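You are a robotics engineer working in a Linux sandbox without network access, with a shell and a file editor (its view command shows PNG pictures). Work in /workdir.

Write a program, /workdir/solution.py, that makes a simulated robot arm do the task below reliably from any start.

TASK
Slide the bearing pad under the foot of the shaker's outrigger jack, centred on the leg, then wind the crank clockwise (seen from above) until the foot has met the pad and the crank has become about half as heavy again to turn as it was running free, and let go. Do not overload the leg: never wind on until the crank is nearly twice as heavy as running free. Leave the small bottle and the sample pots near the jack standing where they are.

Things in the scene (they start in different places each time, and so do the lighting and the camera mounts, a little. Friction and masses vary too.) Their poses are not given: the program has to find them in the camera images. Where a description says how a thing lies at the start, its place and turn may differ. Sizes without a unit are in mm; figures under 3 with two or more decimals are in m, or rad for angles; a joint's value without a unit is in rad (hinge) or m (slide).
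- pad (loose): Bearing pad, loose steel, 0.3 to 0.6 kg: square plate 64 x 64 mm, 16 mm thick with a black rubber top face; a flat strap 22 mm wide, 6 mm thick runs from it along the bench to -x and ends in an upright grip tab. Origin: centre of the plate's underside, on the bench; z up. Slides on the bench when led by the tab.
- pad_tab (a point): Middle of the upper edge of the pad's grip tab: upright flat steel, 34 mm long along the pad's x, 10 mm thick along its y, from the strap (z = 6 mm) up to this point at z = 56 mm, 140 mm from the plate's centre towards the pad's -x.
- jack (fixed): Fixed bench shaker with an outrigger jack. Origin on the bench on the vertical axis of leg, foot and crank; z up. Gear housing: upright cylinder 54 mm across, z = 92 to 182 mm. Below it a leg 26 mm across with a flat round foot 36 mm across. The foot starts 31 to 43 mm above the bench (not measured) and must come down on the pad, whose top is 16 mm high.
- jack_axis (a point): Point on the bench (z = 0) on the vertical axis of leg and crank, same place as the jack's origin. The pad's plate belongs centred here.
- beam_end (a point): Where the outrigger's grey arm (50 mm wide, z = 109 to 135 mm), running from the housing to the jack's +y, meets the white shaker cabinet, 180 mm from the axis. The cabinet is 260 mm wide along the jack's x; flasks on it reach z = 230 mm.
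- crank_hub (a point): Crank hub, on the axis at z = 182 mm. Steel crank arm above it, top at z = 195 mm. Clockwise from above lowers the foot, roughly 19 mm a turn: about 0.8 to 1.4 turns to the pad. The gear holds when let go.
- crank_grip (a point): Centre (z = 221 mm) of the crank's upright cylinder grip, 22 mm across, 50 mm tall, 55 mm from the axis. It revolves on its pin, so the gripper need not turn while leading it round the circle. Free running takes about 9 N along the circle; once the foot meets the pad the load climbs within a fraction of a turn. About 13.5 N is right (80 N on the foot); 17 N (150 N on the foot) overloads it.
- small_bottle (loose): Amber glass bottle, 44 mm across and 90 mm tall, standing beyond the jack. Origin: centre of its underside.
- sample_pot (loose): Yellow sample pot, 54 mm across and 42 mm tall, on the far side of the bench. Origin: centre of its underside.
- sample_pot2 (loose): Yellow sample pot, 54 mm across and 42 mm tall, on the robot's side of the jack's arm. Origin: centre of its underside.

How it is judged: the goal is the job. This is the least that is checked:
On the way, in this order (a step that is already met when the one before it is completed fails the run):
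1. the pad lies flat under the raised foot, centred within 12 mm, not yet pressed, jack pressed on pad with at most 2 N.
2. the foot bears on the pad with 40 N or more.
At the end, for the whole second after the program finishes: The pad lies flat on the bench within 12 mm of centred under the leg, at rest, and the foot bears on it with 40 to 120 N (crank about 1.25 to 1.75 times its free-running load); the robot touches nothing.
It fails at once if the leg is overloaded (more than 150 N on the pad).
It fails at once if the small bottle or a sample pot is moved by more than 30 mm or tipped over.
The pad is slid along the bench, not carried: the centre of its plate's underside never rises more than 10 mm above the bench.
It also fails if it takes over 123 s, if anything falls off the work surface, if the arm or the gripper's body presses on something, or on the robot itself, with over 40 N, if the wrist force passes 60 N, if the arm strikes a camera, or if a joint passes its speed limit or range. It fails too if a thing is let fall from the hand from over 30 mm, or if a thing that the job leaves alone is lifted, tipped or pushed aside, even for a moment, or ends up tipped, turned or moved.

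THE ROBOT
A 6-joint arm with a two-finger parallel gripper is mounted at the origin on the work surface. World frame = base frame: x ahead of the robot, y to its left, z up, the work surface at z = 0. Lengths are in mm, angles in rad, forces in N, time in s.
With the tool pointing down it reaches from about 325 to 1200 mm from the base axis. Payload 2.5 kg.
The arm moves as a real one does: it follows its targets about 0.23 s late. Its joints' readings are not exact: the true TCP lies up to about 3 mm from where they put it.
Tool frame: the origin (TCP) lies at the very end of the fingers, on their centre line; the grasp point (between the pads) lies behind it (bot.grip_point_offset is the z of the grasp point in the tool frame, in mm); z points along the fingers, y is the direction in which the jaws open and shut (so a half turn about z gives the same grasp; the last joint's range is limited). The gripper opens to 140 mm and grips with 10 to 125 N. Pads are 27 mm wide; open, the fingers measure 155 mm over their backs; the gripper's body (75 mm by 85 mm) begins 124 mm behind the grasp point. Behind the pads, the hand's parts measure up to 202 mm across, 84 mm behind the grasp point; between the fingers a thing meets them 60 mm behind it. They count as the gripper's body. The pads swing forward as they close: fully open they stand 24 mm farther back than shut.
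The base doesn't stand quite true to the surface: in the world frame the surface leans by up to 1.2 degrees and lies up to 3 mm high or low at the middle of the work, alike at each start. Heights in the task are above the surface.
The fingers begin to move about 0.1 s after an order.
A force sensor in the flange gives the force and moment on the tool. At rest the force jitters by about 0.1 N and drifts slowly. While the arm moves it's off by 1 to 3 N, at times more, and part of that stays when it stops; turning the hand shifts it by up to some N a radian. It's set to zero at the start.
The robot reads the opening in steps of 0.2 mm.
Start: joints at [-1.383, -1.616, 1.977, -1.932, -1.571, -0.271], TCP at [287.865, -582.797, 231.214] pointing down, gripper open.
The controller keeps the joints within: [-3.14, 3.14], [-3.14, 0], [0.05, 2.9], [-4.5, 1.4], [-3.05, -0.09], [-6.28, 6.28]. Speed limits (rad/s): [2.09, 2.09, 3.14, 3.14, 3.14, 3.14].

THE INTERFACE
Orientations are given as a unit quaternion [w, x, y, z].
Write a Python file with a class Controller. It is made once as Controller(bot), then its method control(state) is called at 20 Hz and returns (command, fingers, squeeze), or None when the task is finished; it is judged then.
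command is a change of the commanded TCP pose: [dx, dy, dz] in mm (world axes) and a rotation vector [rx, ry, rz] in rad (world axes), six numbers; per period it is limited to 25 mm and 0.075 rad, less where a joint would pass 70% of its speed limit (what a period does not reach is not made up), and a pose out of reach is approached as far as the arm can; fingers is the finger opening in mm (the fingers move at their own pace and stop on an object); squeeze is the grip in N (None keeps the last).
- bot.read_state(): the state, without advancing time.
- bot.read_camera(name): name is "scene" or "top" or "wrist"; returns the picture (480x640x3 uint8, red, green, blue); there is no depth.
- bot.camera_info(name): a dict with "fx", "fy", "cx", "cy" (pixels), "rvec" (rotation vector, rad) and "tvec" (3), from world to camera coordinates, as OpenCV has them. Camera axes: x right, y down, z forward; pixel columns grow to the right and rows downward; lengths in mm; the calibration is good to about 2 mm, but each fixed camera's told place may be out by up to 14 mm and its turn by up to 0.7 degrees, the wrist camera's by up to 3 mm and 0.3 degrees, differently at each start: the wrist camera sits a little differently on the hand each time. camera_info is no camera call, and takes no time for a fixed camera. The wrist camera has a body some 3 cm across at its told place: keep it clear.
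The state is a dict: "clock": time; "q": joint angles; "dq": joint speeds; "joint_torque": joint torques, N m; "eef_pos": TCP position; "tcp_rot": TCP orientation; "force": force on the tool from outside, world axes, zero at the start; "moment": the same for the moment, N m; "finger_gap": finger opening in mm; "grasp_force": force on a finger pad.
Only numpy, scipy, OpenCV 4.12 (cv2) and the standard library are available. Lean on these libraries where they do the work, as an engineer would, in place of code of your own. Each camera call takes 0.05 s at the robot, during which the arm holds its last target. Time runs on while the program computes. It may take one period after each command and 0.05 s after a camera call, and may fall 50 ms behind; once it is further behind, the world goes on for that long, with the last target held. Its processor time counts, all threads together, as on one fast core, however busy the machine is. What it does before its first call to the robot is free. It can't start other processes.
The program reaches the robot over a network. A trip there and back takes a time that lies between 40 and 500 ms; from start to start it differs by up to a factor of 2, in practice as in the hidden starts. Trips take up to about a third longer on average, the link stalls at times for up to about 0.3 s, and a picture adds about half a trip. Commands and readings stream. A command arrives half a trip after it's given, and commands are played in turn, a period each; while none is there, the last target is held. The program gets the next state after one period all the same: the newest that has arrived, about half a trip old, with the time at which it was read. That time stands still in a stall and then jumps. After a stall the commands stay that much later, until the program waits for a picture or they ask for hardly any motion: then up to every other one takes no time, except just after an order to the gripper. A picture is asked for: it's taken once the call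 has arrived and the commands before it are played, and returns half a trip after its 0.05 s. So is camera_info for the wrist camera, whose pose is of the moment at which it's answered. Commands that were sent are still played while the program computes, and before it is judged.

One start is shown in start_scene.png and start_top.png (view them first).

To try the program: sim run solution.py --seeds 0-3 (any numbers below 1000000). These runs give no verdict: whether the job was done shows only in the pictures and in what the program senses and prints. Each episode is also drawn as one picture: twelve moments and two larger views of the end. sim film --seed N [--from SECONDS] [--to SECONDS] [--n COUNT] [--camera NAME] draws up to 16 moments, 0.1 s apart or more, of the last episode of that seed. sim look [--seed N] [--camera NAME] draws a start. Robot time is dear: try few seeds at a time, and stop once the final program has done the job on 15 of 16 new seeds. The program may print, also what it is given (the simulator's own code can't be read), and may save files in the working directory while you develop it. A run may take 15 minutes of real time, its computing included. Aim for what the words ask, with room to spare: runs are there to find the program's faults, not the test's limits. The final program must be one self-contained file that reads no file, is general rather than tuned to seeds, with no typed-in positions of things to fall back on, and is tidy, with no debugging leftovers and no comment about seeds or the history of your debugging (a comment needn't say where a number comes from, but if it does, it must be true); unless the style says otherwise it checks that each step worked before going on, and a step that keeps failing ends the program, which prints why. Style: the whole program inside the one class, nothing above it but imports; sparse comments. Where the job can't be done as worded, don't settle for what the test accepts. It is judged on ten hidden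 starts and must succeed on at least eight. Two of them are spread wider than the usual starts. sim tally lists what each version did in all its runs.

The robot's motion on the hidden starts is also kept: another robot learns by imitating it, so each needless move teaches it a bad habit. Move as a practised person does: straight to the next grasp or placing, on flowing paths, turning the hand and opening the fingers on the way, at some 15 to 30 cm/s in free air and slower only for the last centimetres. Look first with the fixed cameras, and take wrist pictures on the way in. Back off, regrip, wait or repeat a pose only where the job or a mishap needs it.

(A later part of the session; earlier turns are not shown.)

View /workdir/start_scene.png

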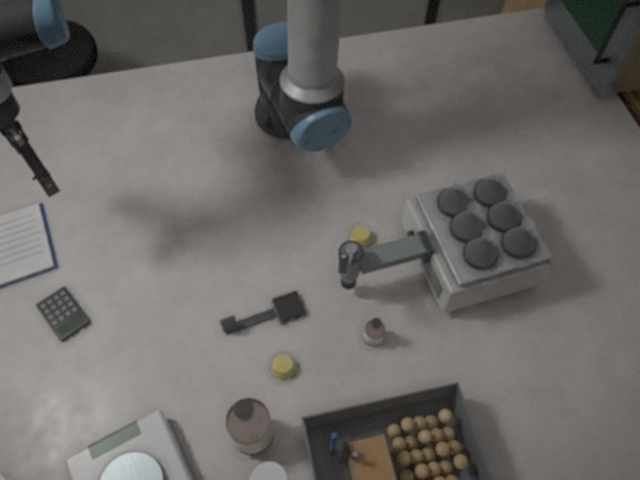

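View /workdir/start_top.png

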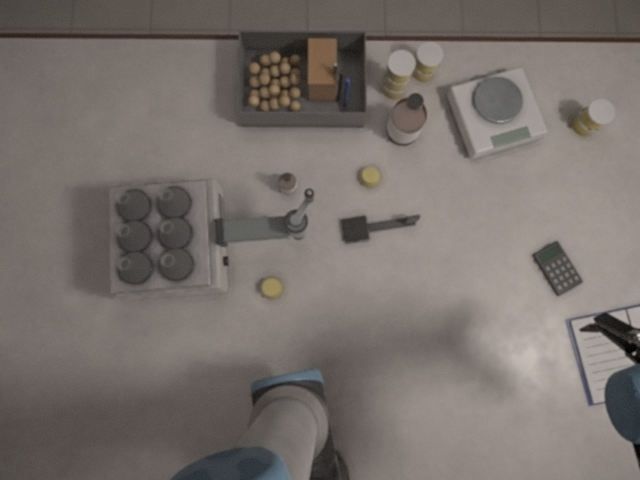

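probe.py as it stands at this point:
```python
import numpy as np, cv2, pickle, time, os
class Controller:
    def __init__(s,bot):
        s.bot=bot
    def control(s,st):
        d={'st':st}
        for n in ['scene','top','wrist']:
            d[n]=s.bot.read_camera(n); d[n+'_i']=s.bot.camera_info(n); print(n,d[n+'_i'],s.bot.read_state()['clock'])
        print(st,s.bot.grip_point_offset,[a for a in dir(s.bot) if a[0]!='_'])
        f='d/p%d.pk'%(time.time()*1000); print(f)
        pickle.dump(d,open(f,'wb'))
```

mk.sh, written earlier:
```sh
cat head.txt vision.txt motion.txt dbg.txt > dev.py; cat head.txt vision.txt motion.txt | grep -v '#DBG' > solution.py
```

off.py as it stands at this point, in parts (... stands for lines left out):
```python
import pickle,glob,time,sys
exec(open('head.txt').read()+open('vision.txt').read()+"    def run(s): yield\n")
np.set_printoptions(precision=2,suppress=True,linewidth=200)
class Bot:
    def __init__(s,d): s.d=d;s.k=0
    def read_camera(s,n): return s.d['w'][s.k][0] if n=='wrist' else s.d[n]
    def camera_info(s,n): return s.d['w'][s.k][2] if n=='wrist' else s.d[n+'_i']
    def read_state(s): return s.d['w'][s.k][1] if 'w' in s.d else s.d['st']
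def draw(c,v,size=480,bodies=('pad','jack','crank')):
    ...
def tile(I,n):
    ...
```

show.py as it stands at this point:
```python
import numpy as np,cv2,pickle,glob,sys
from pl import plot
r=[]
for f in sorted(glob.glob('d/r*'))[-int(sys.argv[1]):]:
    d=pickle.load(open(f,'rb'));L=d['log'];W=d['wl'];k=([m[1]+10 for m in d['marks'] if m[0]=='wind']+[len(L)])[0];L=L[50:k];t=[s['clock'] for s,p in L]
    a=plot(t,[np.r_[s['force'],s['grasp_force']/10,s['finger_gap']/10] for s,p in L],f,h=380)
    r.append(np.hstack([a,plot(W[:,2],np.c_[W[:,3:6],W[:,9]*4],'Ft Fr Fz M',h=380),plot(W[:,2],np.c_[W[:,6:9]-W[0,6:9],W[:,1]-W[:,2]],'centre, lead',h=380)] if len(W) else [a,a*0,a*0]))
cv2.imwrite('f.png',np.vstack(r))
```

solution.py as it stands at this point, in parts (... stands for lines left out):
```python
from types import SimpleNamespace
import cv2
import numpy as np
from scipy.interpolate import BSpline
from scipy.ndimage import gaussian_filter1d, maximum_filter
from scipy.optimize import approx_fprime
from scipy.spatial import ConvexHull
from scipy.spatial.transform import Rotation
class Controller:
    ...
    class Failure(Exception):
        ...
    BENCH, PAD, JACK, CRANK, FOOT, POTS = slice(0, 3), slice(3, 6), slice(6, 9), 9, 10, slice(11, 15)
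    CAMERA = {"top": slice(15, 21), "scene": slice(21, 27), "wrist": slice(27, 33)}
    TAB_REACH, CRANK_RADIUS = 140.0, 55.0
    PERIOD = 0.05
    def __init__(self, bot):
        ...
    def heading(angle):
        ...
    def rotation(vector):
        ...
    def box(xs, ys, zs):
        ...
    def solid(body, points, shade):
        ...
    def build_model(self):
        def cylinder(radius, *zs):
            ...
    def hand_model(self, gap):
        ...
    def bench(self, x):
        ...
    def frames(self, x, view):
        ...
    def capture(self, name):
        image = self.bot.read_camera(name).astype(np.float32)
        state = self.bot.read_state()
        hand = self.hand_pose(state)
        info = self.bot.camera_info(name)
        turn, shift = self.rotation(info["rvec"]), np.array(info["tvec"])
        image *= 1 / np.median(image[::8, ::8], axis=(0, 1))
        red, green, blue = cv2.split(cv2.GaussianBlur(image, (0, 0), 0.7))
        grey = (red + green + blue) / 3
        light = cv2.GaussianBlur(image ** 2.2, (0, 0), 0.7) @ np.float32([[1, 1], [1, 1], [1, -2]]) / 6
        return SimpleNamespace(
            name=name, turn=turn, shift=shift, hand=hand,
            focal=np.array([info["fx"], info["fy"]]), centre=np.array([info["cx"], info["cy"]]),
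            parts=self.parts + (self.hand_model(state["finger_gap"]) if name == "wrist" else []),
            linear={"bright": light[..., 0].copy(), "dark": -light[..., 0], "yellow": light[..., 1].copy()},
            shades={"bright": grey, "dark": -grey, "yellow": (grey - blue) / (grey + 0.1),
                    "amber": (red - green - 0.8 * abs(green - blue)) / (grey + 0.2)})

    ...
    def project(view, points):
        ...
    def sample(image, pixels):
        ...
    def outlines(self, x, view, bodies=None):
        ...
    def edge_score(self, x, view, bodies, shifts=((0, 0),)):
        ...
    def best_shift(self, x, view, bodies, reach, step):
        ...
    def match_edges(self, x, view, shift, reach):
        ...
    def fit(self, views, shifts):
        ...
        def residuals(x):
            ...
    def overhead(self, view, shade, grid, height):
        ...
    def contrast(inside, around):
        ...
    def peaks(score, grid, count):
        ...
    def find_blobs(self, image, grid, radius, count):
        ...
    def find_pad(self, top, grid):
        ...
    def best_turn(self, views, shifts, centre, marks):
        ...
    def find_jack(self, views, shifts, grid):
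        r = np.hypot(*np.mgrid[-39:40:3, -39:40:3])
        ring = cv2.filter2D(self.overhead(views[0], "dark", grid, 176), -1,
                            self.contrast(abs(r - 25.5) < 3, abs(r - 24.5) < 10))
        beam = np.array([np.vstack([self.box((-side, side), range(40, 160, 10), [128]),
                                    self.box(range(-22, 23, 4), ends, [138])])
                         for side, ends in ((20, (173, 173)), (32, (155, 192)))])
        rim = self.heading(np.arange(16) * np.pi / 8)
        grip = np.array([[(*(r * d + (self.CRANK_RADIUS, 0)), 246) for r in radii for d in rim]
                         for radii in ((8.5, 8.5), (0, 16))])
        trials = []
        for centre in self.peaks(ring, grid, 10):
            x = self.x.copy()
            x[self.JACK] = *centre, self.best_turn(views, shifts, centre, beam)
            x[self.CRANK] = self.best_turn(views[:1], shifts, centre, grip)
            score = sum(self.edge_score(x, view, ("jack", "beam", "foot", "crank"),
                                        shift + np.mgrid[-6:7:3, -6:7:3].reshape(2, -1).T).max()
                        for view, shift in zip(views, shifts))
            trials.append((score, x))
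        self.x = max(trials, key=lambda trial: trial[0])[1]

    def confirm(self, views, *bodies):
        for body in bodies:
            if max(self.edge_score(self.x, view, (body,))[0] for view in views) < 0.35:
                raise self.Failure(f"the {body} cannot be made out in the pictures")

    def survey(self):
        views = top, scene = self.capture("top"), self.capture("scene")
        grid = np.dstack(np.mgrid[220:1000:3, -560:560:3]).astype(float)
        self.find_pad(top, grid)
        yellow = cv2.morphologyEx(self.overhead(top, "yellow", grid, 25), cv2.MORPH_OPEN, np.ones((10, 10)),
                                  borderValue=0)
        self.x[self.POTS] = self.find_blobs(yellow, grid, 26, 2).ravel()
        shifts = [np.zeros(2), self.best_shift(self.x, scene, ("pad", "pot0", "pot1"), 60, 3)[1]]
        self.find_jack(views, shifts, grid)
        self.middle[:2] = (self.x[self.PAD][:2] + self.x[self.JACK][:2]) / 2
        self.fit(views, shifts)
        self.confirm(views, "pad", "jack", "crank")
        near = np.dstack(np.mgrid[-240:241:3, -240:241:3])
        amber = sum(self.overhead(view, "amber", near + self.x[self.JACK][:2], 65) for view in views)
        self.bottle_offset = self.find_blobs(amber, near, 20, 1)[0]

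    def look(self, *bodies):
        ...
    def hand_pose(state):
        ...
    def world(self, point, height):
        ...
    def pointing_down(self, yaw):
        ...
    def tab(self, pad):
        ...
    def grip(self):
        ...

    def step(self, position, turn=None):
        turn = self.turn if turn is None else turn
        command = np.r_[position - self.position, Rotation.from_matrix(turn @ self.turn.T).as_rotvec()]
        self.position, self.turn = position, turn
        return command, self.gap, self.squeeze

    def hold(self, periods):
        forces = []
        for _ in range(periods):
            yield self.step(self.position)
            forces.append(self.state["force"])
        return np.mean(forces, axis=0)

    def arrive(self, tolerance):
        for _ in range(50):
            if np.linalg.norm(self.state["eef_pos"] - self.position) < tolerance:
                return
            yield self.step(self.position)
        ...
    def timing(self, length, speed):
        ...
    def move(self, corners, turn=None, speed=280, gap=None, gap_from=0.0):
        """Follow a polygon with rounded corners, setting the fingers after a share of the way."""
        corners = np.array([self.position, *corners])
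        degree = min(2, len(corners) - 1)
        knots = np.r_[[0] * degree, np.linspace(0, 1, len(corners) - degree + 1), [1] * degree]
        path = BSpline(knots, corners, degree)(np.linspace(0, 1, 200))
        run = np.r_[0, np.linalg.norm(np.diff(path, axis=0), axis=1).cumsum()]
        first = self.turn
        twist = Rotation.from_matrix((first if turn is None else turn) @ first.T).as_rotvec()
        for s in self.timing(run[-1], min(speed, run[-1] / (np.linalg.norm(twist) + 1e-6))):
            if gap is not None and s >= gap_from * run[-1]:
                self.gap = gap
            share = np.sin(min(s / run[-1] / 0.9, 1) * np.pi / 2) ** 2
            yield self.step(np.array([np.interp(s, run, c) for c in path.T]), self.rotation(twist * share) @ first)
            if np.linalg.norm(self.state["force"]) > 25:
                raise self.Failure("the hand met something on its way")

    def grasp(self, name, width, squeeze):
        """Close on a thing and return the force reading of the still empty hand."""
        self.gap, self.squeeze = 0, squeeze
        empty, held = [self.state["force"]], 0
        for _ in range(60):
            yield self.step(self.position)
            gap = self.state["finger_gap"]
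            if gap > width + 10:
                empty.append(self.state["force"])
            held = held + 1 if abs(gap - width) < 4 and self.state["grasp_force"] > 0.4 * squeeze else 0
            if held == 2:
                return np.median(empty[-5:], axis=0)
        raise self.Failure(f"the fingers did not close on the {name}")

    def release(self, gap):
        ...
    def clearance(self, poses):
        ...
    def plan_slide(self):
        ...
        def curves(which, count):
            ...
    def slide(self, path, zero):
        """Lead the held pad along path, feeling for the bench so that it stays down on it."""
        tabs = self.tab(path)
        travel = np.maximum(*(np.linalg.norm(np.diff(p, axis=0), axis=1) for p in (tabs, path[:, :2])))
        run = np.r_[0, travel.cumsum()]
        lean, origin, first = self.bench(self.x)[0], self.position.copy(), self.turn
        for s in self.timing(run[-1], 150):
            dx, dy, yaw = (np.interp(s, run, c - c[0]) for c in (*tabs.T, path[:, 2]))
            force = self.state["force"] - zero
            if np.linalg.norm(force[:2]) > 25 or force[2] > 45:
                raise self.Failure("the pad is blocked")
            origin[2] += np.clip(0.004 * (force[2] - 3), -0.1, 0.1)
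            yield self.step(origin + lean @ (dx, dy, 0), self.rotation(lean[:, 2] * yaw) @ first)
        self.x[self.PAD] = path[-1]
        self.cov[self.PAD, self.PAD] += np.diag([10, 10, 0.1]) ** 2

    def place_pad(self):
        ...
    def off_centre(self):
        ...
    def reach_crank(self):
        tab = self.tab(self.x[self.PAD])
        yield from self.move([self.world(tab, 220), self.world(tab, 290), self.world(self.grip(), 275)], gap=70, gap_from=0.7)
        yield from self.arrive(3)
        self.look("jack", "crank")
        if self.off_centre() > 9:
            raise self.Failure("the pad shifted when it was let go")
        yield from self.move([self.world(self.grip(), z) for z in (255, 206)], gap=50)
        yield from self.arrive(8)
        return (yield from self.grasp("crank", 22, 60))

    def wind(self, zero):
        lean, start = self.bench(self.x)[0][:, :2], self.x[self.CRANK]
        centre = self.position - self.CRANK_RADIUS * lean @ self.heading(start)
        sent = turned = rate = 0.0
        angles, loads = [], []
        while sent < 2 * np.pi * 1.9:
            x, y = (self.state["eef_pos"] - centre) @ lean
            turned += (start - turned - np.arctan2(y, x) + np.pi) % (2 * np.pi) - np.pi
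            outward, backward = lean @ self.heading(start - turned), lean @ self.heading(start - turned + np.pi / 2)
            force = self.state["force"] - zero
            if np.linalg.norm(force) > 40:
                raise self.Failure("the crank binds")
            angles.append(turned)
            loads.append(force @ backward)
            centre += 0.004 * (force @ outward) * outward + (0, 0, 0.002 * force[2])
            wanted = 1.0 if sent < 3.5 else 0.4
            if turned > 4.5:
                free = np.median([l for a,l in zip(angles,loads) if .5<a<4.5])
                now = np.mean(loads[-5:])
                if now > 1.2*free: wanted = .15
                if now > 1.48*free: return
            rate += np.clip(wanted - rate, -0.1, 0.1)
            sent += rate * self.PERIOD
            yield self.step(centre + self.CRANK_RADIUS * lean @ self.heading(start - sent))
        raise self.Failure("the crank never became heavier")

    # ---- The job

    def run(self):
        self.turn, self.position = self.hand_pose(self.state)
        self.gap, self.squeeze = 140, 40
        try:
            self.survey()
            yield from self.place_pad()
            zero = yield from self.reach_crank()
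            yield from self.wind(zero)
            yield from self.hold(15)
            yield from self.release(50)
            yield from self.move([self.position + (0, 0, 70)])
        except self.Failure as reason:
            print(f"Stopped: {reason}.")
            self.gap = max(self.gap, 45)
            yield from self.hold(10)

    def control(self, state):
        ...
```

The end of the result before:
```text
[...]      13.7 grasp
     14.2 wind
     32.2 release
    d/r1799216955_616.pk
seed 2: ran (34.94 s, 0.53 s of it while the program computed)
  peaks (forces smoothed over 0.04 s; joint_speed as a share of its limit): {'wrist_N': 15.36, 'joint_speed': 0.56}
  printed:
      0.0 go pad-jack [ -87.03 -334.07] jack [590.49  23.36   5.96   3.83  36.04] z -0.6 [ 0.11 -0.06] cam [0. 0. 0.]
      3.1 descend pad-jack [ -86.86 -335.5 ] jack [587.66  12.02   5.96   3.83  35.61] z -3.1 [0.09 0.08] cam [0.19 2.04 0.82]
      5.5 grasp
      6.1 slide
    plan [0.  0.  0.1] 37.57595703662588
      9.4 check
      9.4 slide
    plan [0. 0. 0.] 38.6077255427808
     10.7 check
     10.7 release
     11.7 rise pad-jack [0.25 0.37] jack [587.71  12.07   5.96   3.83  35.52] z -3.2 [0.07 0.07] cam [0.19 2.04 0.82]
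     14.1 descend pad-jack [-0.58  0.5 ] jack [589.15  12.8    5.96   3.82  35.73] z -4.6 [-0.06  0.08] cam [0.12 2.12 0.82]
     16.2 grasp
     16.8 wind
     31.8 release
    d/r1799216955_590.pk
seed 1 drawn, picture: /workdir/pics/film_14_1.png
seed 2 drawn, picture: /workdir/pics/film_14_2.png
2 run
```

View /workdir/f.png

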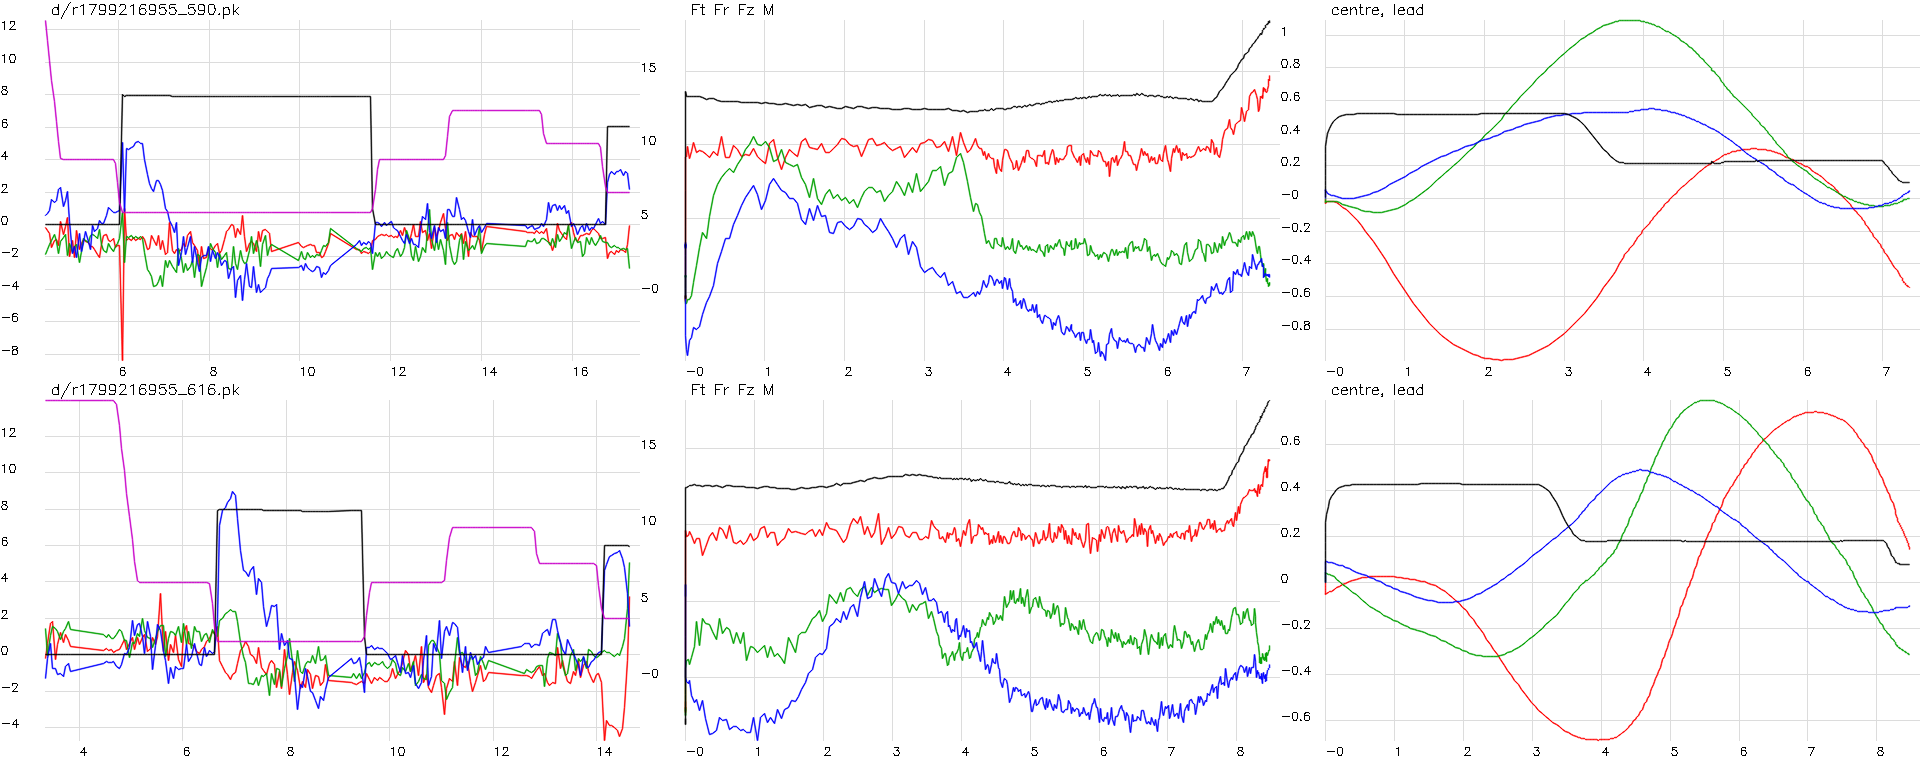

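```bash
cd /workdir; cat > rep.py <<'E'
from off import *
class B:
    def __init__(s,a): s.a=a
    def read_camera(s,n): return s.a[1]
    def read_state(s): return s.a[2]
    def camera_info(s,n): return s.a[3]
I=[]
for f in sorted(glob.glob('d/r*'))[-int(sys.argv[1]):]:
    d=pickle.load(open(f,'rb'));M=d['marks'];print(f)
    X=[M[0][2]]*2+[m[2] for p,m in zip(M,M[1:]) if m[0]=='descend' or p[0]=='check'];J=[]
    for a,x in zip(d['all'],X):
        c=Controller(B(a));c.x=x;c.middle=d['middle'];c.bottle_offset=np.zeros(2);J.append(draw(c,c.capture(a[0]),390));print(a[0],x[3:6],x[3:5]-x[6:8])
    I+=(J[:4]+J[-1:]+J)[:5]
cv2.imwrite('w.png',tile(I,5))
E
python3 rep.py 2; python3 - <<'E'
import pickle,glob,numpy as np
d=pickle.load(open(sorted(glob.glob('/workdir/d/q*'))[0],'rb'));L=d['log'][d['k']+40:d['k']+160]
r=np.array([np.linalg.norm(s['eef_pos'][:2]-[545,-60]) for s,p in L]);print(r.mean(),r.std(),np.sqrt((55/r.mean())**2-1)/1.2)
E
```

View /workdir/w.png

View /workdir/pics/film_14_2.png

```text
d/r1799216955_590.pk
top [ 503.46 -310.71    1.15] [ -87.03 -334.07]
scene [ 503.46 -310.71    1.15] [ -87.03 -334.07]
wrist [ 500.8  -323.48    1.15] [ -86.86 -335.5 ]
scene [581.6   13.9    1.29] [-6.15  1.88]
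scene [587.96  12.44   1.29] [0.25 0.37]
wrist [588.57  13.3    1.29] [-0.58  0.5 ]
d/r1799216955_616.pk
top [507.83 -36.47   2.21] [-108.41 -159.89]
scene [507.83 -36.47   2.21] [-108.41 -159.89]
wrist [512.32 -50.61   2.2 ] [-109.46 -160.18]
scene [622.64 108.48   1.71] [ 0.95 -1.17]
wrist [622.75 109.95   1.7 ] [ 1.17 -0.84]
54.3245790990481 0.05030726122736914 0.13181612444253327
```

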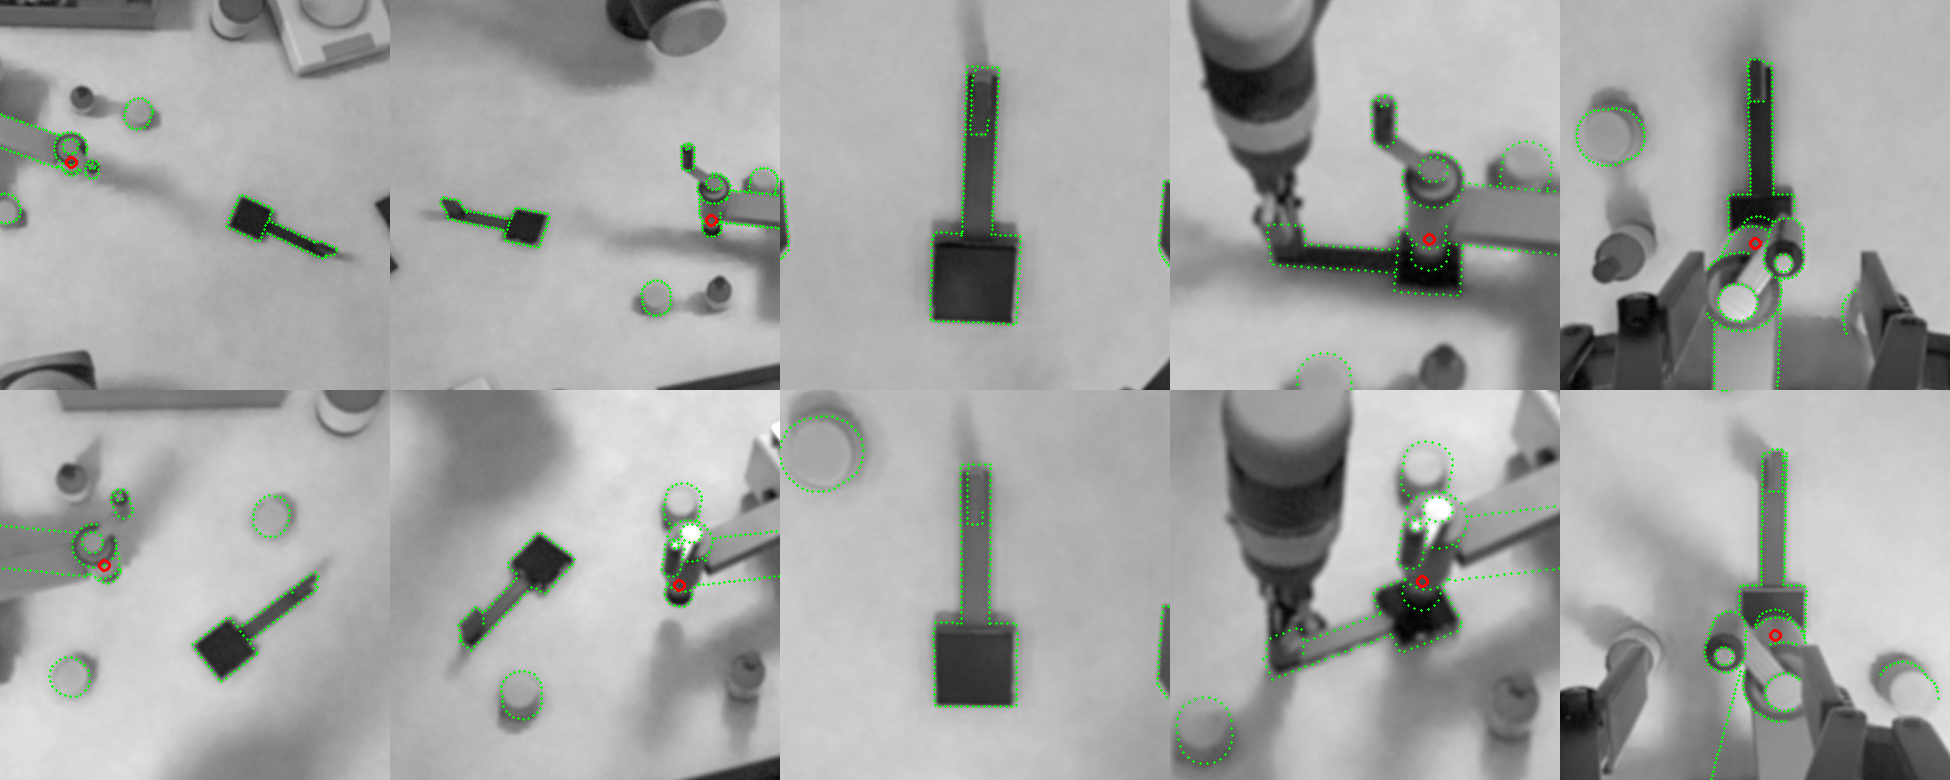

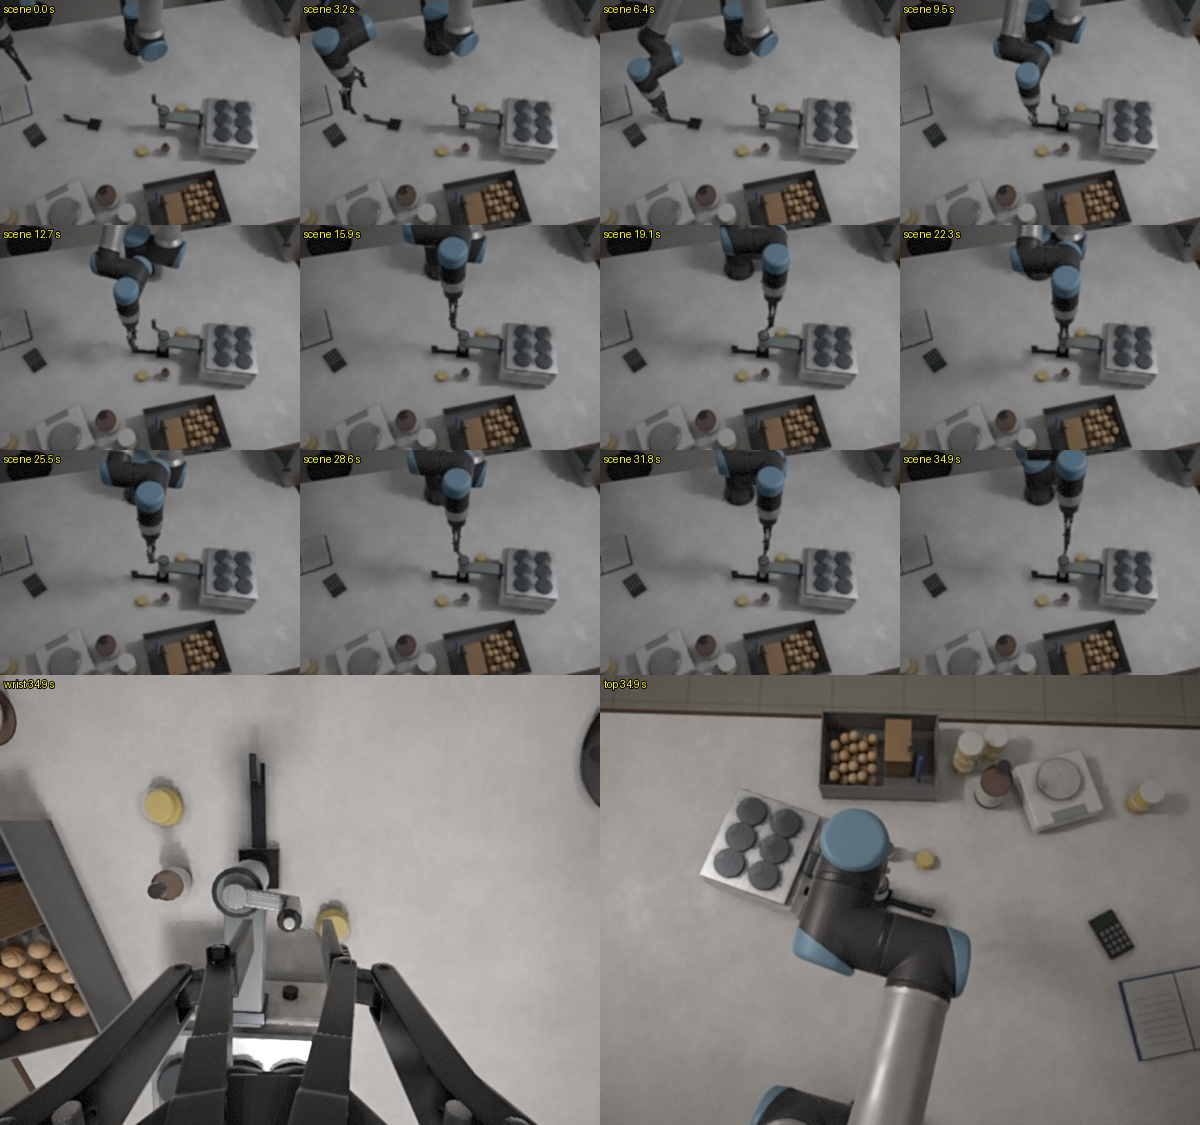

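```bash
cd /workdir; python3 - <<'E'
s=open('vision.txt').read()
a=s.index("        beam = np.array([np.vstack");b=s.index("        rim = self.heading(np.arange(16)")
s=s[:a]+'''        # The outrigger's sides, the dark bracket at its end and the first row of flasks.
        beam = np.array([np.vstack([self.box((-side, side), range(40, 160, 10), [128]),
                                    self.box(range(-22, 23, 4), ends, [138]),
                                    self.box(np.add.outer((-68, 0, 68), range(-14, 15, 4)).ravel(), [row], [138])])
                         for side, ends, row in ((20, (173, 173), 258), (32, (155, 192), 222))])
'''+s[b:]
a=s.index("        for centre in self.peaks(ring");b=s.index("            trials.append")
s=s[:a]+'''        nudges = np.mgrid[-8:9:2, -8:9:2].reshape(2, -1).T
        for centre in self.peaks(ring, grid, 16):
            x = self.x.copy()
            x[self.JACK] = *centre, self.best_turn(views, shifts, centre, beam)
            x[self.CRANK] = self.best_turn(views[:1], shifts, centre, grip)
            score = sum(self.edge_score(x, view, ("jack", "beam", "foot", "crank"), shift + nudges).max()
                        for view, shift in zip(views, shifts))
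'''+s[b:]
s=s.replace('''        ring = cv2.filter2D(self.overhead(views[0], "dark", grid, 176), -1,
                            self.contrast(abs(r - 25.5) < 3, abs(r - 24.5) < 10))
''','''        lines = cv2.morphologyEx(self.overhead(views[0], "bright", grid, 181), cv2.MORPH_BLACKHAT, np.ones((5, 5)))
        ring = cv2.filter2D(np.tanh(lines / 0.12), -1, self.contrast(abs(r - 24.5) < 2.5, abs(r - 24.5) < 10))
''')
s=s.replace('''        info = self.bot.camera_info(name)
        turn, shift = self.rotation(info["rvec"]), np.array(info["tvec"])
''','''        info = self.cameras[name]
        turn, shift = self.rotation(info["rvec"]), np.array(info["tvec"])
        if name == "wrist":
            shift = shift + turn @ self.home[1]
            turn = turn @ self.home[0] @ hand[0].T
            shift = shift - turn @ hand[1]
''')
s=s.replace('''    def survey(self):
''','''    def survey(self):
        self.cameras = {name: self.bot.camera_info(name) for name in self.CAMERA}
''')
open('vision.txt','w').write(s)

s=open('motion.txt').read()
s=s.replace('''        turn = self.turn if turn is None else turn
        command = np.r_[position - self.position, Rotation.from_matrix(turn @ self.turn.T).as_rotvec()]
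        self.position, self.turn = position, turn
        return command, self.gap, self.squeeze
''','''        shift = position - self.position
        twist = np.zeros(3) if turn is None else Rotation.from_matrix(turn @ self.turn.T).as_rotvec()
        twist *= 0.07 / max(np.linalg.norm(twist), 0.07)
        self.position, self.turn = position, self.rotation(twist) @ self.turn
        return np.r_[shift, twist], self.gap, self.squeeze
''')
s=s.replace("min(speed, run[-1] / (","min(speed, 0.7 * run[-1] / (")
s=s.replace('''        for s in self.timing(run[-1], 150):
''','''        stations = self.timing(run[-1], 150)
        for s, stride in zip(stations, np.diff(stations, prepend=0)):
''')
s=s.replace("origin[2] += np.clip(0.004 * (force[2] - 3), -0.1, 0.1)","origin[2] += 0.005 * (force[2] - 6) - 0.012 * stride * np.clip(1 - force[2] / 4, 0, 1)")
s=s.replace("self.turn, self.position = self.hand_pose","self.home = self.turn, self.position = self.hand_pose")
s=s.replace("(255, 206)], gap=50)","(255, 207)])").replace("gap=70, gap_from=0.7","gap=65, gap_from=0.7")
a=s.index("    def wind(");b=s.index("    # ---- The job")
s=s[:a]+'''    def heaviness(self, angles, loads):
        """The crank's present load over its free-running load."""
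        angles, loads = np.array(angles), np.array(loads)
        if angles[-1] < 2.5:
            return 1.0
        free = np.median(loads[(angles > 0.4) & (angles < angles[-1] - 1.2)])
        if free <= 0:
            raise self.Failure("the crank does not follow the hand")
        return np.mean(loads[-3:]) / free

    def wind(self, zero):
        """Lead the grip round its circle, slowing as the load nears the wanted one."""
        lean, start = self.bench(self.x)[0][:, :2], self.x[self.CRANK]
        centre = self.position - self.CRANK_RADIUS * lean @ self.heading(start)
        sent = turned = rate = 0.0
        angles, forces, moments = [], [], []
        deadline = self.state["clock"] + 50
        self.mark('wind') #DBG
        while sent < 1.9 * 2 * np.pi and self.state["clock"] < deadline:
            x, y = (self.state["eef_pos"] - centre) @ lean
            turned += (start - turned - np.arctan2(y, x) + np.pi) % (2 * np.pi) - np.pi
            outward, backward = lean @ self.heading(start - turned), lean @ self.heading(start - turned + np.pi / 2)
            force, moment = self.wrench() - zero
            if np.linalg.norm(force) > 40:
                raise self.Failure("the crank binds")
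            if self.state["finger_gap"] < 14:
                raise self.Failure("the crank slipped out of the fingers")
            angles.append(turned)
            forces.append(force @ backward)
            moments.append(moment @ outward)
            # The moment at the flange measures the load with far less noise; the force is a safeguard.
            ratio = max(self.heaviness(angles, moments), self.heaviness(angles, forces) - 0.2)
            self.wl.append([self.state['clock'],sent,turned,forces[-1],force@outward,force[2],*centre,moments[-1],ratio,rate]) #DBG
            if ratio > self.WANTED_LOAD - 0.03:
                if turned < np.pi:
                    raise self.Failure("the crank became heavy before the foot could have met the pad")
                return ratio, turned / (2 * np.pi)
            # Readings come late, so the command never leads them by more than the load has room for.
            room = (self.WANTED_LOAD - ratio) / 0.8
            if ratio < 1.15:
                room += max(0.7 * 2 * np.pi - turned, 0)
            rate = min(np.clip(4 * (turned + room - sent), 0, 1.5), rate + 0.15)
            sent += rate * self.PERIOD
            centre += 0.004 * (force @ outward) * outward + (0, 0, 0.003 * force[2])
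            # The arm's lag shrinks a circle, the more so the faster it is drawn.
            radius = self.CRANK_RADIUS * np.hypot(1, 0.13 * rate)
            yield self.step(centre + radius * lean @ self.heading(start - sent))
        raise self.Failure("the crank did not become heavy enough")

'''+s[b:]
s=s.replace('''    def hold(self, periods):
        forces = []
        for _ in range(periods):
            yield self.step(self.position)
            forces.append(self.state["force"])
        return np.mean(forces, axis=0)
''','''    def wrench(self):
        return np.array([self.state["force"], self.state["moment"]])
''')
s=s.replace('empty, held = [self.state["force"]], 0','empty, held = [self.wrench()], 0').replace('empty.append(self.state["force"])','empty.append(self.wrench())').replace("the force reading of","the force and moment of").replace("abs(gap - width) < 4","abs(gap - width) < 5")
s=s.replace('force = self.state["force"] - zero','force = (self.wrench() - zero)[0]')
s=s.replace('''            yield from self.wind(zero)
            yield from self.hold(15)
''','''            ratio, turns = yield from self.wind(zero)
''').replace('''(0, 0, 70)])
''','''(0, 0, 60)])
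            print(f"Done: pad {self.off_centre():.1f} mm off centre, {turns:.2f} turns, "
                  f"crank at {ratio:.2f} times its free-running load.")
''').replace("            yield from self.hold(10)\n","            for _ in range(10):\n                yield self.step(self.position)\n")
open('motion.txt','w').write(s)
s=open('head.txt').read().replace("    PERIOD","    WANTED_LOAD = 1.5\n    PERIOD");open('head.txt','w').write(s)
s=open('dbg.txt').read()
a=s.index("    def read_camera");b=s.index("_i=Controller")
s=s[:a]+'''    def camera_info(s,n): s.d[n+'_i']=s.b.camera_info(n);return s.d[n+'_i']
    def read_camera(s,n):
        im=s.b.read_camera(n);st=s.b.read_state();s.d['all'].append((n,im,st))
        if n=='wrist': s.d['w'].append((im,st))
        elif n not in s.d: s.d[n]=im;s.d['st']=st
        return im
'''+s[b:];open('dbg.txt','w').write(s)
s=open('off.py').read()
s=s.replace("return s.d['w'][s.k][2] if","return REF['wrist_i'] if").replace("class Bot","REF=pickle.load(open('d/p1799188462925.pk','rb'));Controller.home=Controller.hand_pose(REF['st'])\nclass Bot");open('off.py','w').write(s)
s=open('rep.py').read().replace("c.x=x;","c.x=x;c.cameras={n:d[n+'_i'] for n in c.CAMERA};");open('rep.py','w').write(s)
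s=open('show.py').read().replace("W[:,1]-W[:,2]]","W[:,1]-W[:,2],W[:,11]]");open('show.py','w').write(s)
E
cat > probe.py <<'E'
import pickle, time
class Controller:
    def __init__(s,bot): s.bot=bot
    def control(s,st):
        d={'st':st}
        for n in ['scene','top']: d[n]=s.bot.read_camera(n); d[n+'_i']=s.bot.camera_info(n)
        f='d/s%d.pk'%(time.time()*1e5%1e10); print(f); pickle.dump(d,open(f,'wb'))
E
sim run probe.py --seeds 100-129 | grep -E '^seed.*ran|d/s' | paste - - > s.txt
cat > t2.py <<'E'
import off
from off import *
import solution
I=[]
for f in sorted(glob.glob('d/[pqs]*')):
    c=Controller(Bot(pickle.load(open(f,'rb'))));t=time.process_time()
    try: c.survey()
    except c.Failure as e: print(f,e);continue
    t=time.process_time()-t
    s=solution.Controller(None);s.x=c.x;s.bottle_offset=c.bottle_offset;P=s.plan_slide();r=s.clearance(P)
    R=c.rotation([0,0,c.x[8]])[:2,:2]
    print(f[2:],'%.2f'%t,c.dbg.argmax(),np.sort(c.dbg)[-2:],np.array([max(c.edge_score(c.x,v,(b,))[0] for v in c.views) for b in('pad','jack','crank','beam','pot0','pot1')]),(c.bottle_offset@R).round(),'clr',r[:,0].min().round(),r[:,0].argmin(),r.min().round(),P[[0,-1],2])
    v=c.views[0];im=cv2.cvtColor(np.clip(v.shades['bright']*170,0,255).astype(np.uint8),8);im=cv2.resize(im,None,fx=2,fy=2)
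    T,S=c.frames(c.x,v)['bench'];px=lambda p,z:(c.project(v,np.c_[p,np.full(len(p),z)]@T.T+S)*2+.5).astype(np.int32)
    for o in c.outlines(c.x,v):
        for p in c.project(v,o.seen): cv2.circle(im,(p*2+1).astype(int).tolist(),1,(0,255,0),-1)
    cv2.polylines(im,[px(P[:,:2],0),px(s.tab(P),0)],False,(255,0,0),2);cv2.circle(im,px([c.bottle_offset+c.x[6:8]],65)[0].tolist(),18,(0,0,255),2)
    I.append(cv2.resize(im[240:740,400:1060],(330,250),interpolation=cv2.INTER_AREA))
cv2.imwrite('w.png',tile(I,6))
E
sh mk.sh; python3 t2.py
```

View /workdir/w.png

```text
p1799188462925.pk 0.28 0 [0.49 0.98] [0.96 0.71 0.74 0.17 0.52 0.47] [135.  13.] clr 53.0 2 30.0 [2.21 1.71]
p1799188463013.pk 0.29 0 [0.63 0.77] [0.93 0.65 0.81 0.3  0.46 0.5 ] [118.  53.] clr 60.0 10 60.0 [2.19 1.99]
p1799188463017.pk 0.29 0 [0.6  0.86] [0.95 0.74 0.81 0.09 0.59 0.45] [124.  26.] clr 218.0 0 37.0 [1.15 1.25]
p1799188463030.pk 0.28 0 [0.61 0.93] [0.95 0.89 0.77 0.15 0.55 0.46] [139.  22.] clr 195.0 0 54.0 [2.  1.7]
p1799188466390.pk 0.29 0 [0.52 1.14] [0.95 0.8  0.74 0.35 0.56 0.42] [132.  10.] clr 227.0 0 40.0 [1.74 1.54]
p1799188466465.pk 0.28 0 [0.46 1.04] [0.95 0.8  0.84 0.22 0.5  0.44] [134.  22.] clr 231.0 0 65.0 [1.23 1.33]
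p1799188466477.pk 0.28 1 [0.43 1.16] [0.96 0.78 0.89 0.37 0.44 0.44] [132.  25.] clr 151.0 2 59.0 [2.23 1.73]
p1799188466585.pk 0.28 0 [0.56 1.25] [0.96 0.76 0.79 0.42 0.48 0.45] [145.  -1.] clr 143.0 0 55.0 [1.93 1.53]
q1799188538680.pk 0.26 2 [0.56 1.12] [0.95 0.86 0.79 0.39 0.55 0.37] [137.  38.] clr 38.0 6 35.0 [1.95 1.75]
q1799188538844.pk 0.26 0 [0.7  1.13] [0.93 0.76 0.87 0.31 0.47 0.46] [128.  33.] clr 46.0 9 30.0 [1.82 1.32]
q1799188539082.pk 0.27 0 [0.54 0.78] [0.92 0.74 0.88 0.15 0.45 0.07] [120.   0.] clr 52.0 6 52.0 [1.51 1.51]
q1799188539545.pk 0.27 0 [0.48 1.19] [0.96 0.8  0.91 0.53 0.42 0.36] [129.   5.] clr 148.0 0 61.0 [1.03 1.43]
s1746286912.pk 0.27 0 [0.74 0.93] [0.96 0.87 0.9  0.14 0.45 0.38] [144.  25.] clr 201.0 0 65.0 [1.44 1.54]
s1746291359.pk 0.26 0 [0.53 0.99] [0.96 0.7  0.92 0.27 0.53 0.52] [133.  43.] clr 181.0 0 56.0 [1.7 1.6]
s1746291530.pk 0.26 0 [0.46 1.05] [0.94 0.77 0.86 0.29 0.46 0.48] [131.  38.] clr 163.0 0 65.0 [1.96 1.56]
s1746299309.pk 0.28 0 [0.63 1.1 ] [0.95 0.73 0.91 0.25 0.51 0.55] [143.  25.] clr 181.0 0 40.0 [2.08 1.68]
s1746560605.pk 0.29 0 [0.44 1.14] [0.96 0.69 0.88 0.4  0.48 0.52] [130.  -2.] clr 191.0 0 29.0 [1.5 1.6]
s1746562521.pk 0.27 0 [0.42 1.26] [0.97 0.75 0.92 0.52 0.51 0.58] [138.  43.] clr 130.0 0 29.0 [1.67 1.57]
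s1746568031.pk 0.28 1 [0.59 1.08] [0.97 0.76 0.94 0.34 0.15 0.49] [145.   6.] clr 306.0 6 31.0 [1.68 1.68]
s1746568335.pk 0.28 0 [0.43 0.82] [ 0.96  0.82  0.88 -0.08  0.5   0.52] [123.  51.] clr 209.0 0 61.0 [1.16 1.46]
s1746830698.pk 0.28 0 [0.53 1.05] [0.98 0.68 0.89 0.25 0.58 0.59] [127.   1.] clr 77.0 3 29.0 [1.45 1.45]
s1746831661.pk 0.29 0 [0.71 1.19] [0.94 0.73 0.91 0.44 0.54 0.5 ] [140.  21.] clr 173.0 3 55.0 [1.67 1.37]
s1746833879.pk 0.28 0 [0.47 1.2 ] [0.97 0.78 0.86 0.34 0.48 0.44] [142.   3.] clr 73.0 0 47.0 [1.81 1.61]
s1746834562.pk 0.28 0 [0.5  1.15] [0.97 0.76 0.85 0.32 0.53 0.56] [133.  34.] clr 86.0 0 36.0 [1.65 1.65]
s1747101643.pk 0.28 0 [0.53 1.04] [ 0.94  0.9   0.87 -0.04  0.57  0.51] [124.  31.] clr 157.0 0 40.0 [1.68 1.68]
s1747105580.pk 0.27 0 [0.47 1.05] [0.94 0.7  0.79 0.21 0.5  0.49] [137.  12.] clr 145.0 0 32.0 [1.38 1.58]
s1747108763.pk 0.27 1 [0.54 1.11] [0.95 0.91 0.75 0.59 0.55 0.37] [133.  25.] clr 101.0 0 59.0 [1.71 1.81]
s1747113729.pk 0.27 0 [0.58 1.1 ] [0.94 0.92 0.82 0.12 0.57 0.09] [153.  56.] clr 162.0 6 65.0 [1.46 1.46]
s1747366231.pk 0.27 0 [0.43 1.01] [0.96 0.84 0.82 0.02 0.49 0.5 ] [128.  45.] clr 172.0 3 30.0 [1.39 1.69]
s1747368523.pk 0.27 0 [0.52 0.9 ] [0.95 0.65 0.83 0.1  0.47 0.33] [144.  35.] clr 171.0 0 32.0 [1.6 1.5]
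s1747406866.pk 0.27 1 [0.57 0.96] [0.92 0.6  0.84 0.6  0.46 0.41] [129.  -3.] clr 49.0 9 30.0 [1.34 1.34]
s1747411806.pk 0.27 0 [0.63 1.17] [0.96 0.77 0.87 0.32 0.58 0.46] [147.  10.] clr 206.0 0 65.0 [1.9 1.6]
s1747616266.pk 0.27 0 [0.54 1.18] [0.92 0.78 0.89 0.37 0.5  0.5 ] [131.  16.] clr 192.0 0 37.0 [2.16 1.76]
s1747634132.pk 0.27 1 [0.66 0.98] [0.97 0.84 0.89 0.57 0.51 0.42] [148.  52.] clr 104.0 0 40.0 [1.66 1.76]
s1747681377.pk 0.27 0 [0.63 1.17] [0.94 0.78 0.82 0.32 0.42 0.48] [147.  32.] clr 124.0 5 65.0 [2.  1.7]
s1747726321.pk 0.28 0 [0.55 1.09] [0.96 0.91 0.93 0.18 0.12 0.57] [131.  45.] clr 94.0 6 48.0 [1.76 1.76]
s1747896263.pk 0.28 0 [0.55 1.02] [0.92 0.76 0.92 0.19 0.47 0.44] [147.  10.] clr 183.0 0 65.0 [1.42 1.42]
s1747899930.pk 0.29 0 [0.33 1.32] [0.98 0.77 0.93 0.55 0.57 0.56] [127.  55.] clr 175.0 0 43.0 [1.45 1.55]
s1747985729.pk 0.28 1 [0.45 1.1 ] [0.96 0.76 0.77 0.56 0.51 0.1 ] [126.   1.] clr 147.0 6 65.0 [1.81 1.91]
s1748028239.pk 0.28 1 [0.64 1.21] [0.95 0.83 0.91 0.61 0.14 0.53] [130.  52.] clr 109.0 3 42.0 [1.5 1.7]
s1748143872.pk 0.28 0 [0.54 1.  ] [0.95 0.86 0.85 0.2  0.49 0.32] [134.  44.] clr 85.0 6 65.0 [1.78 1.78]
s1748146415.pk 0.28 0 [0.52 1.14] [0.96 0.82 0.91 0.54 0.52 0.51] [150.  -1.] clr 137.0 6 65.0 [1.82 1.82]
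```

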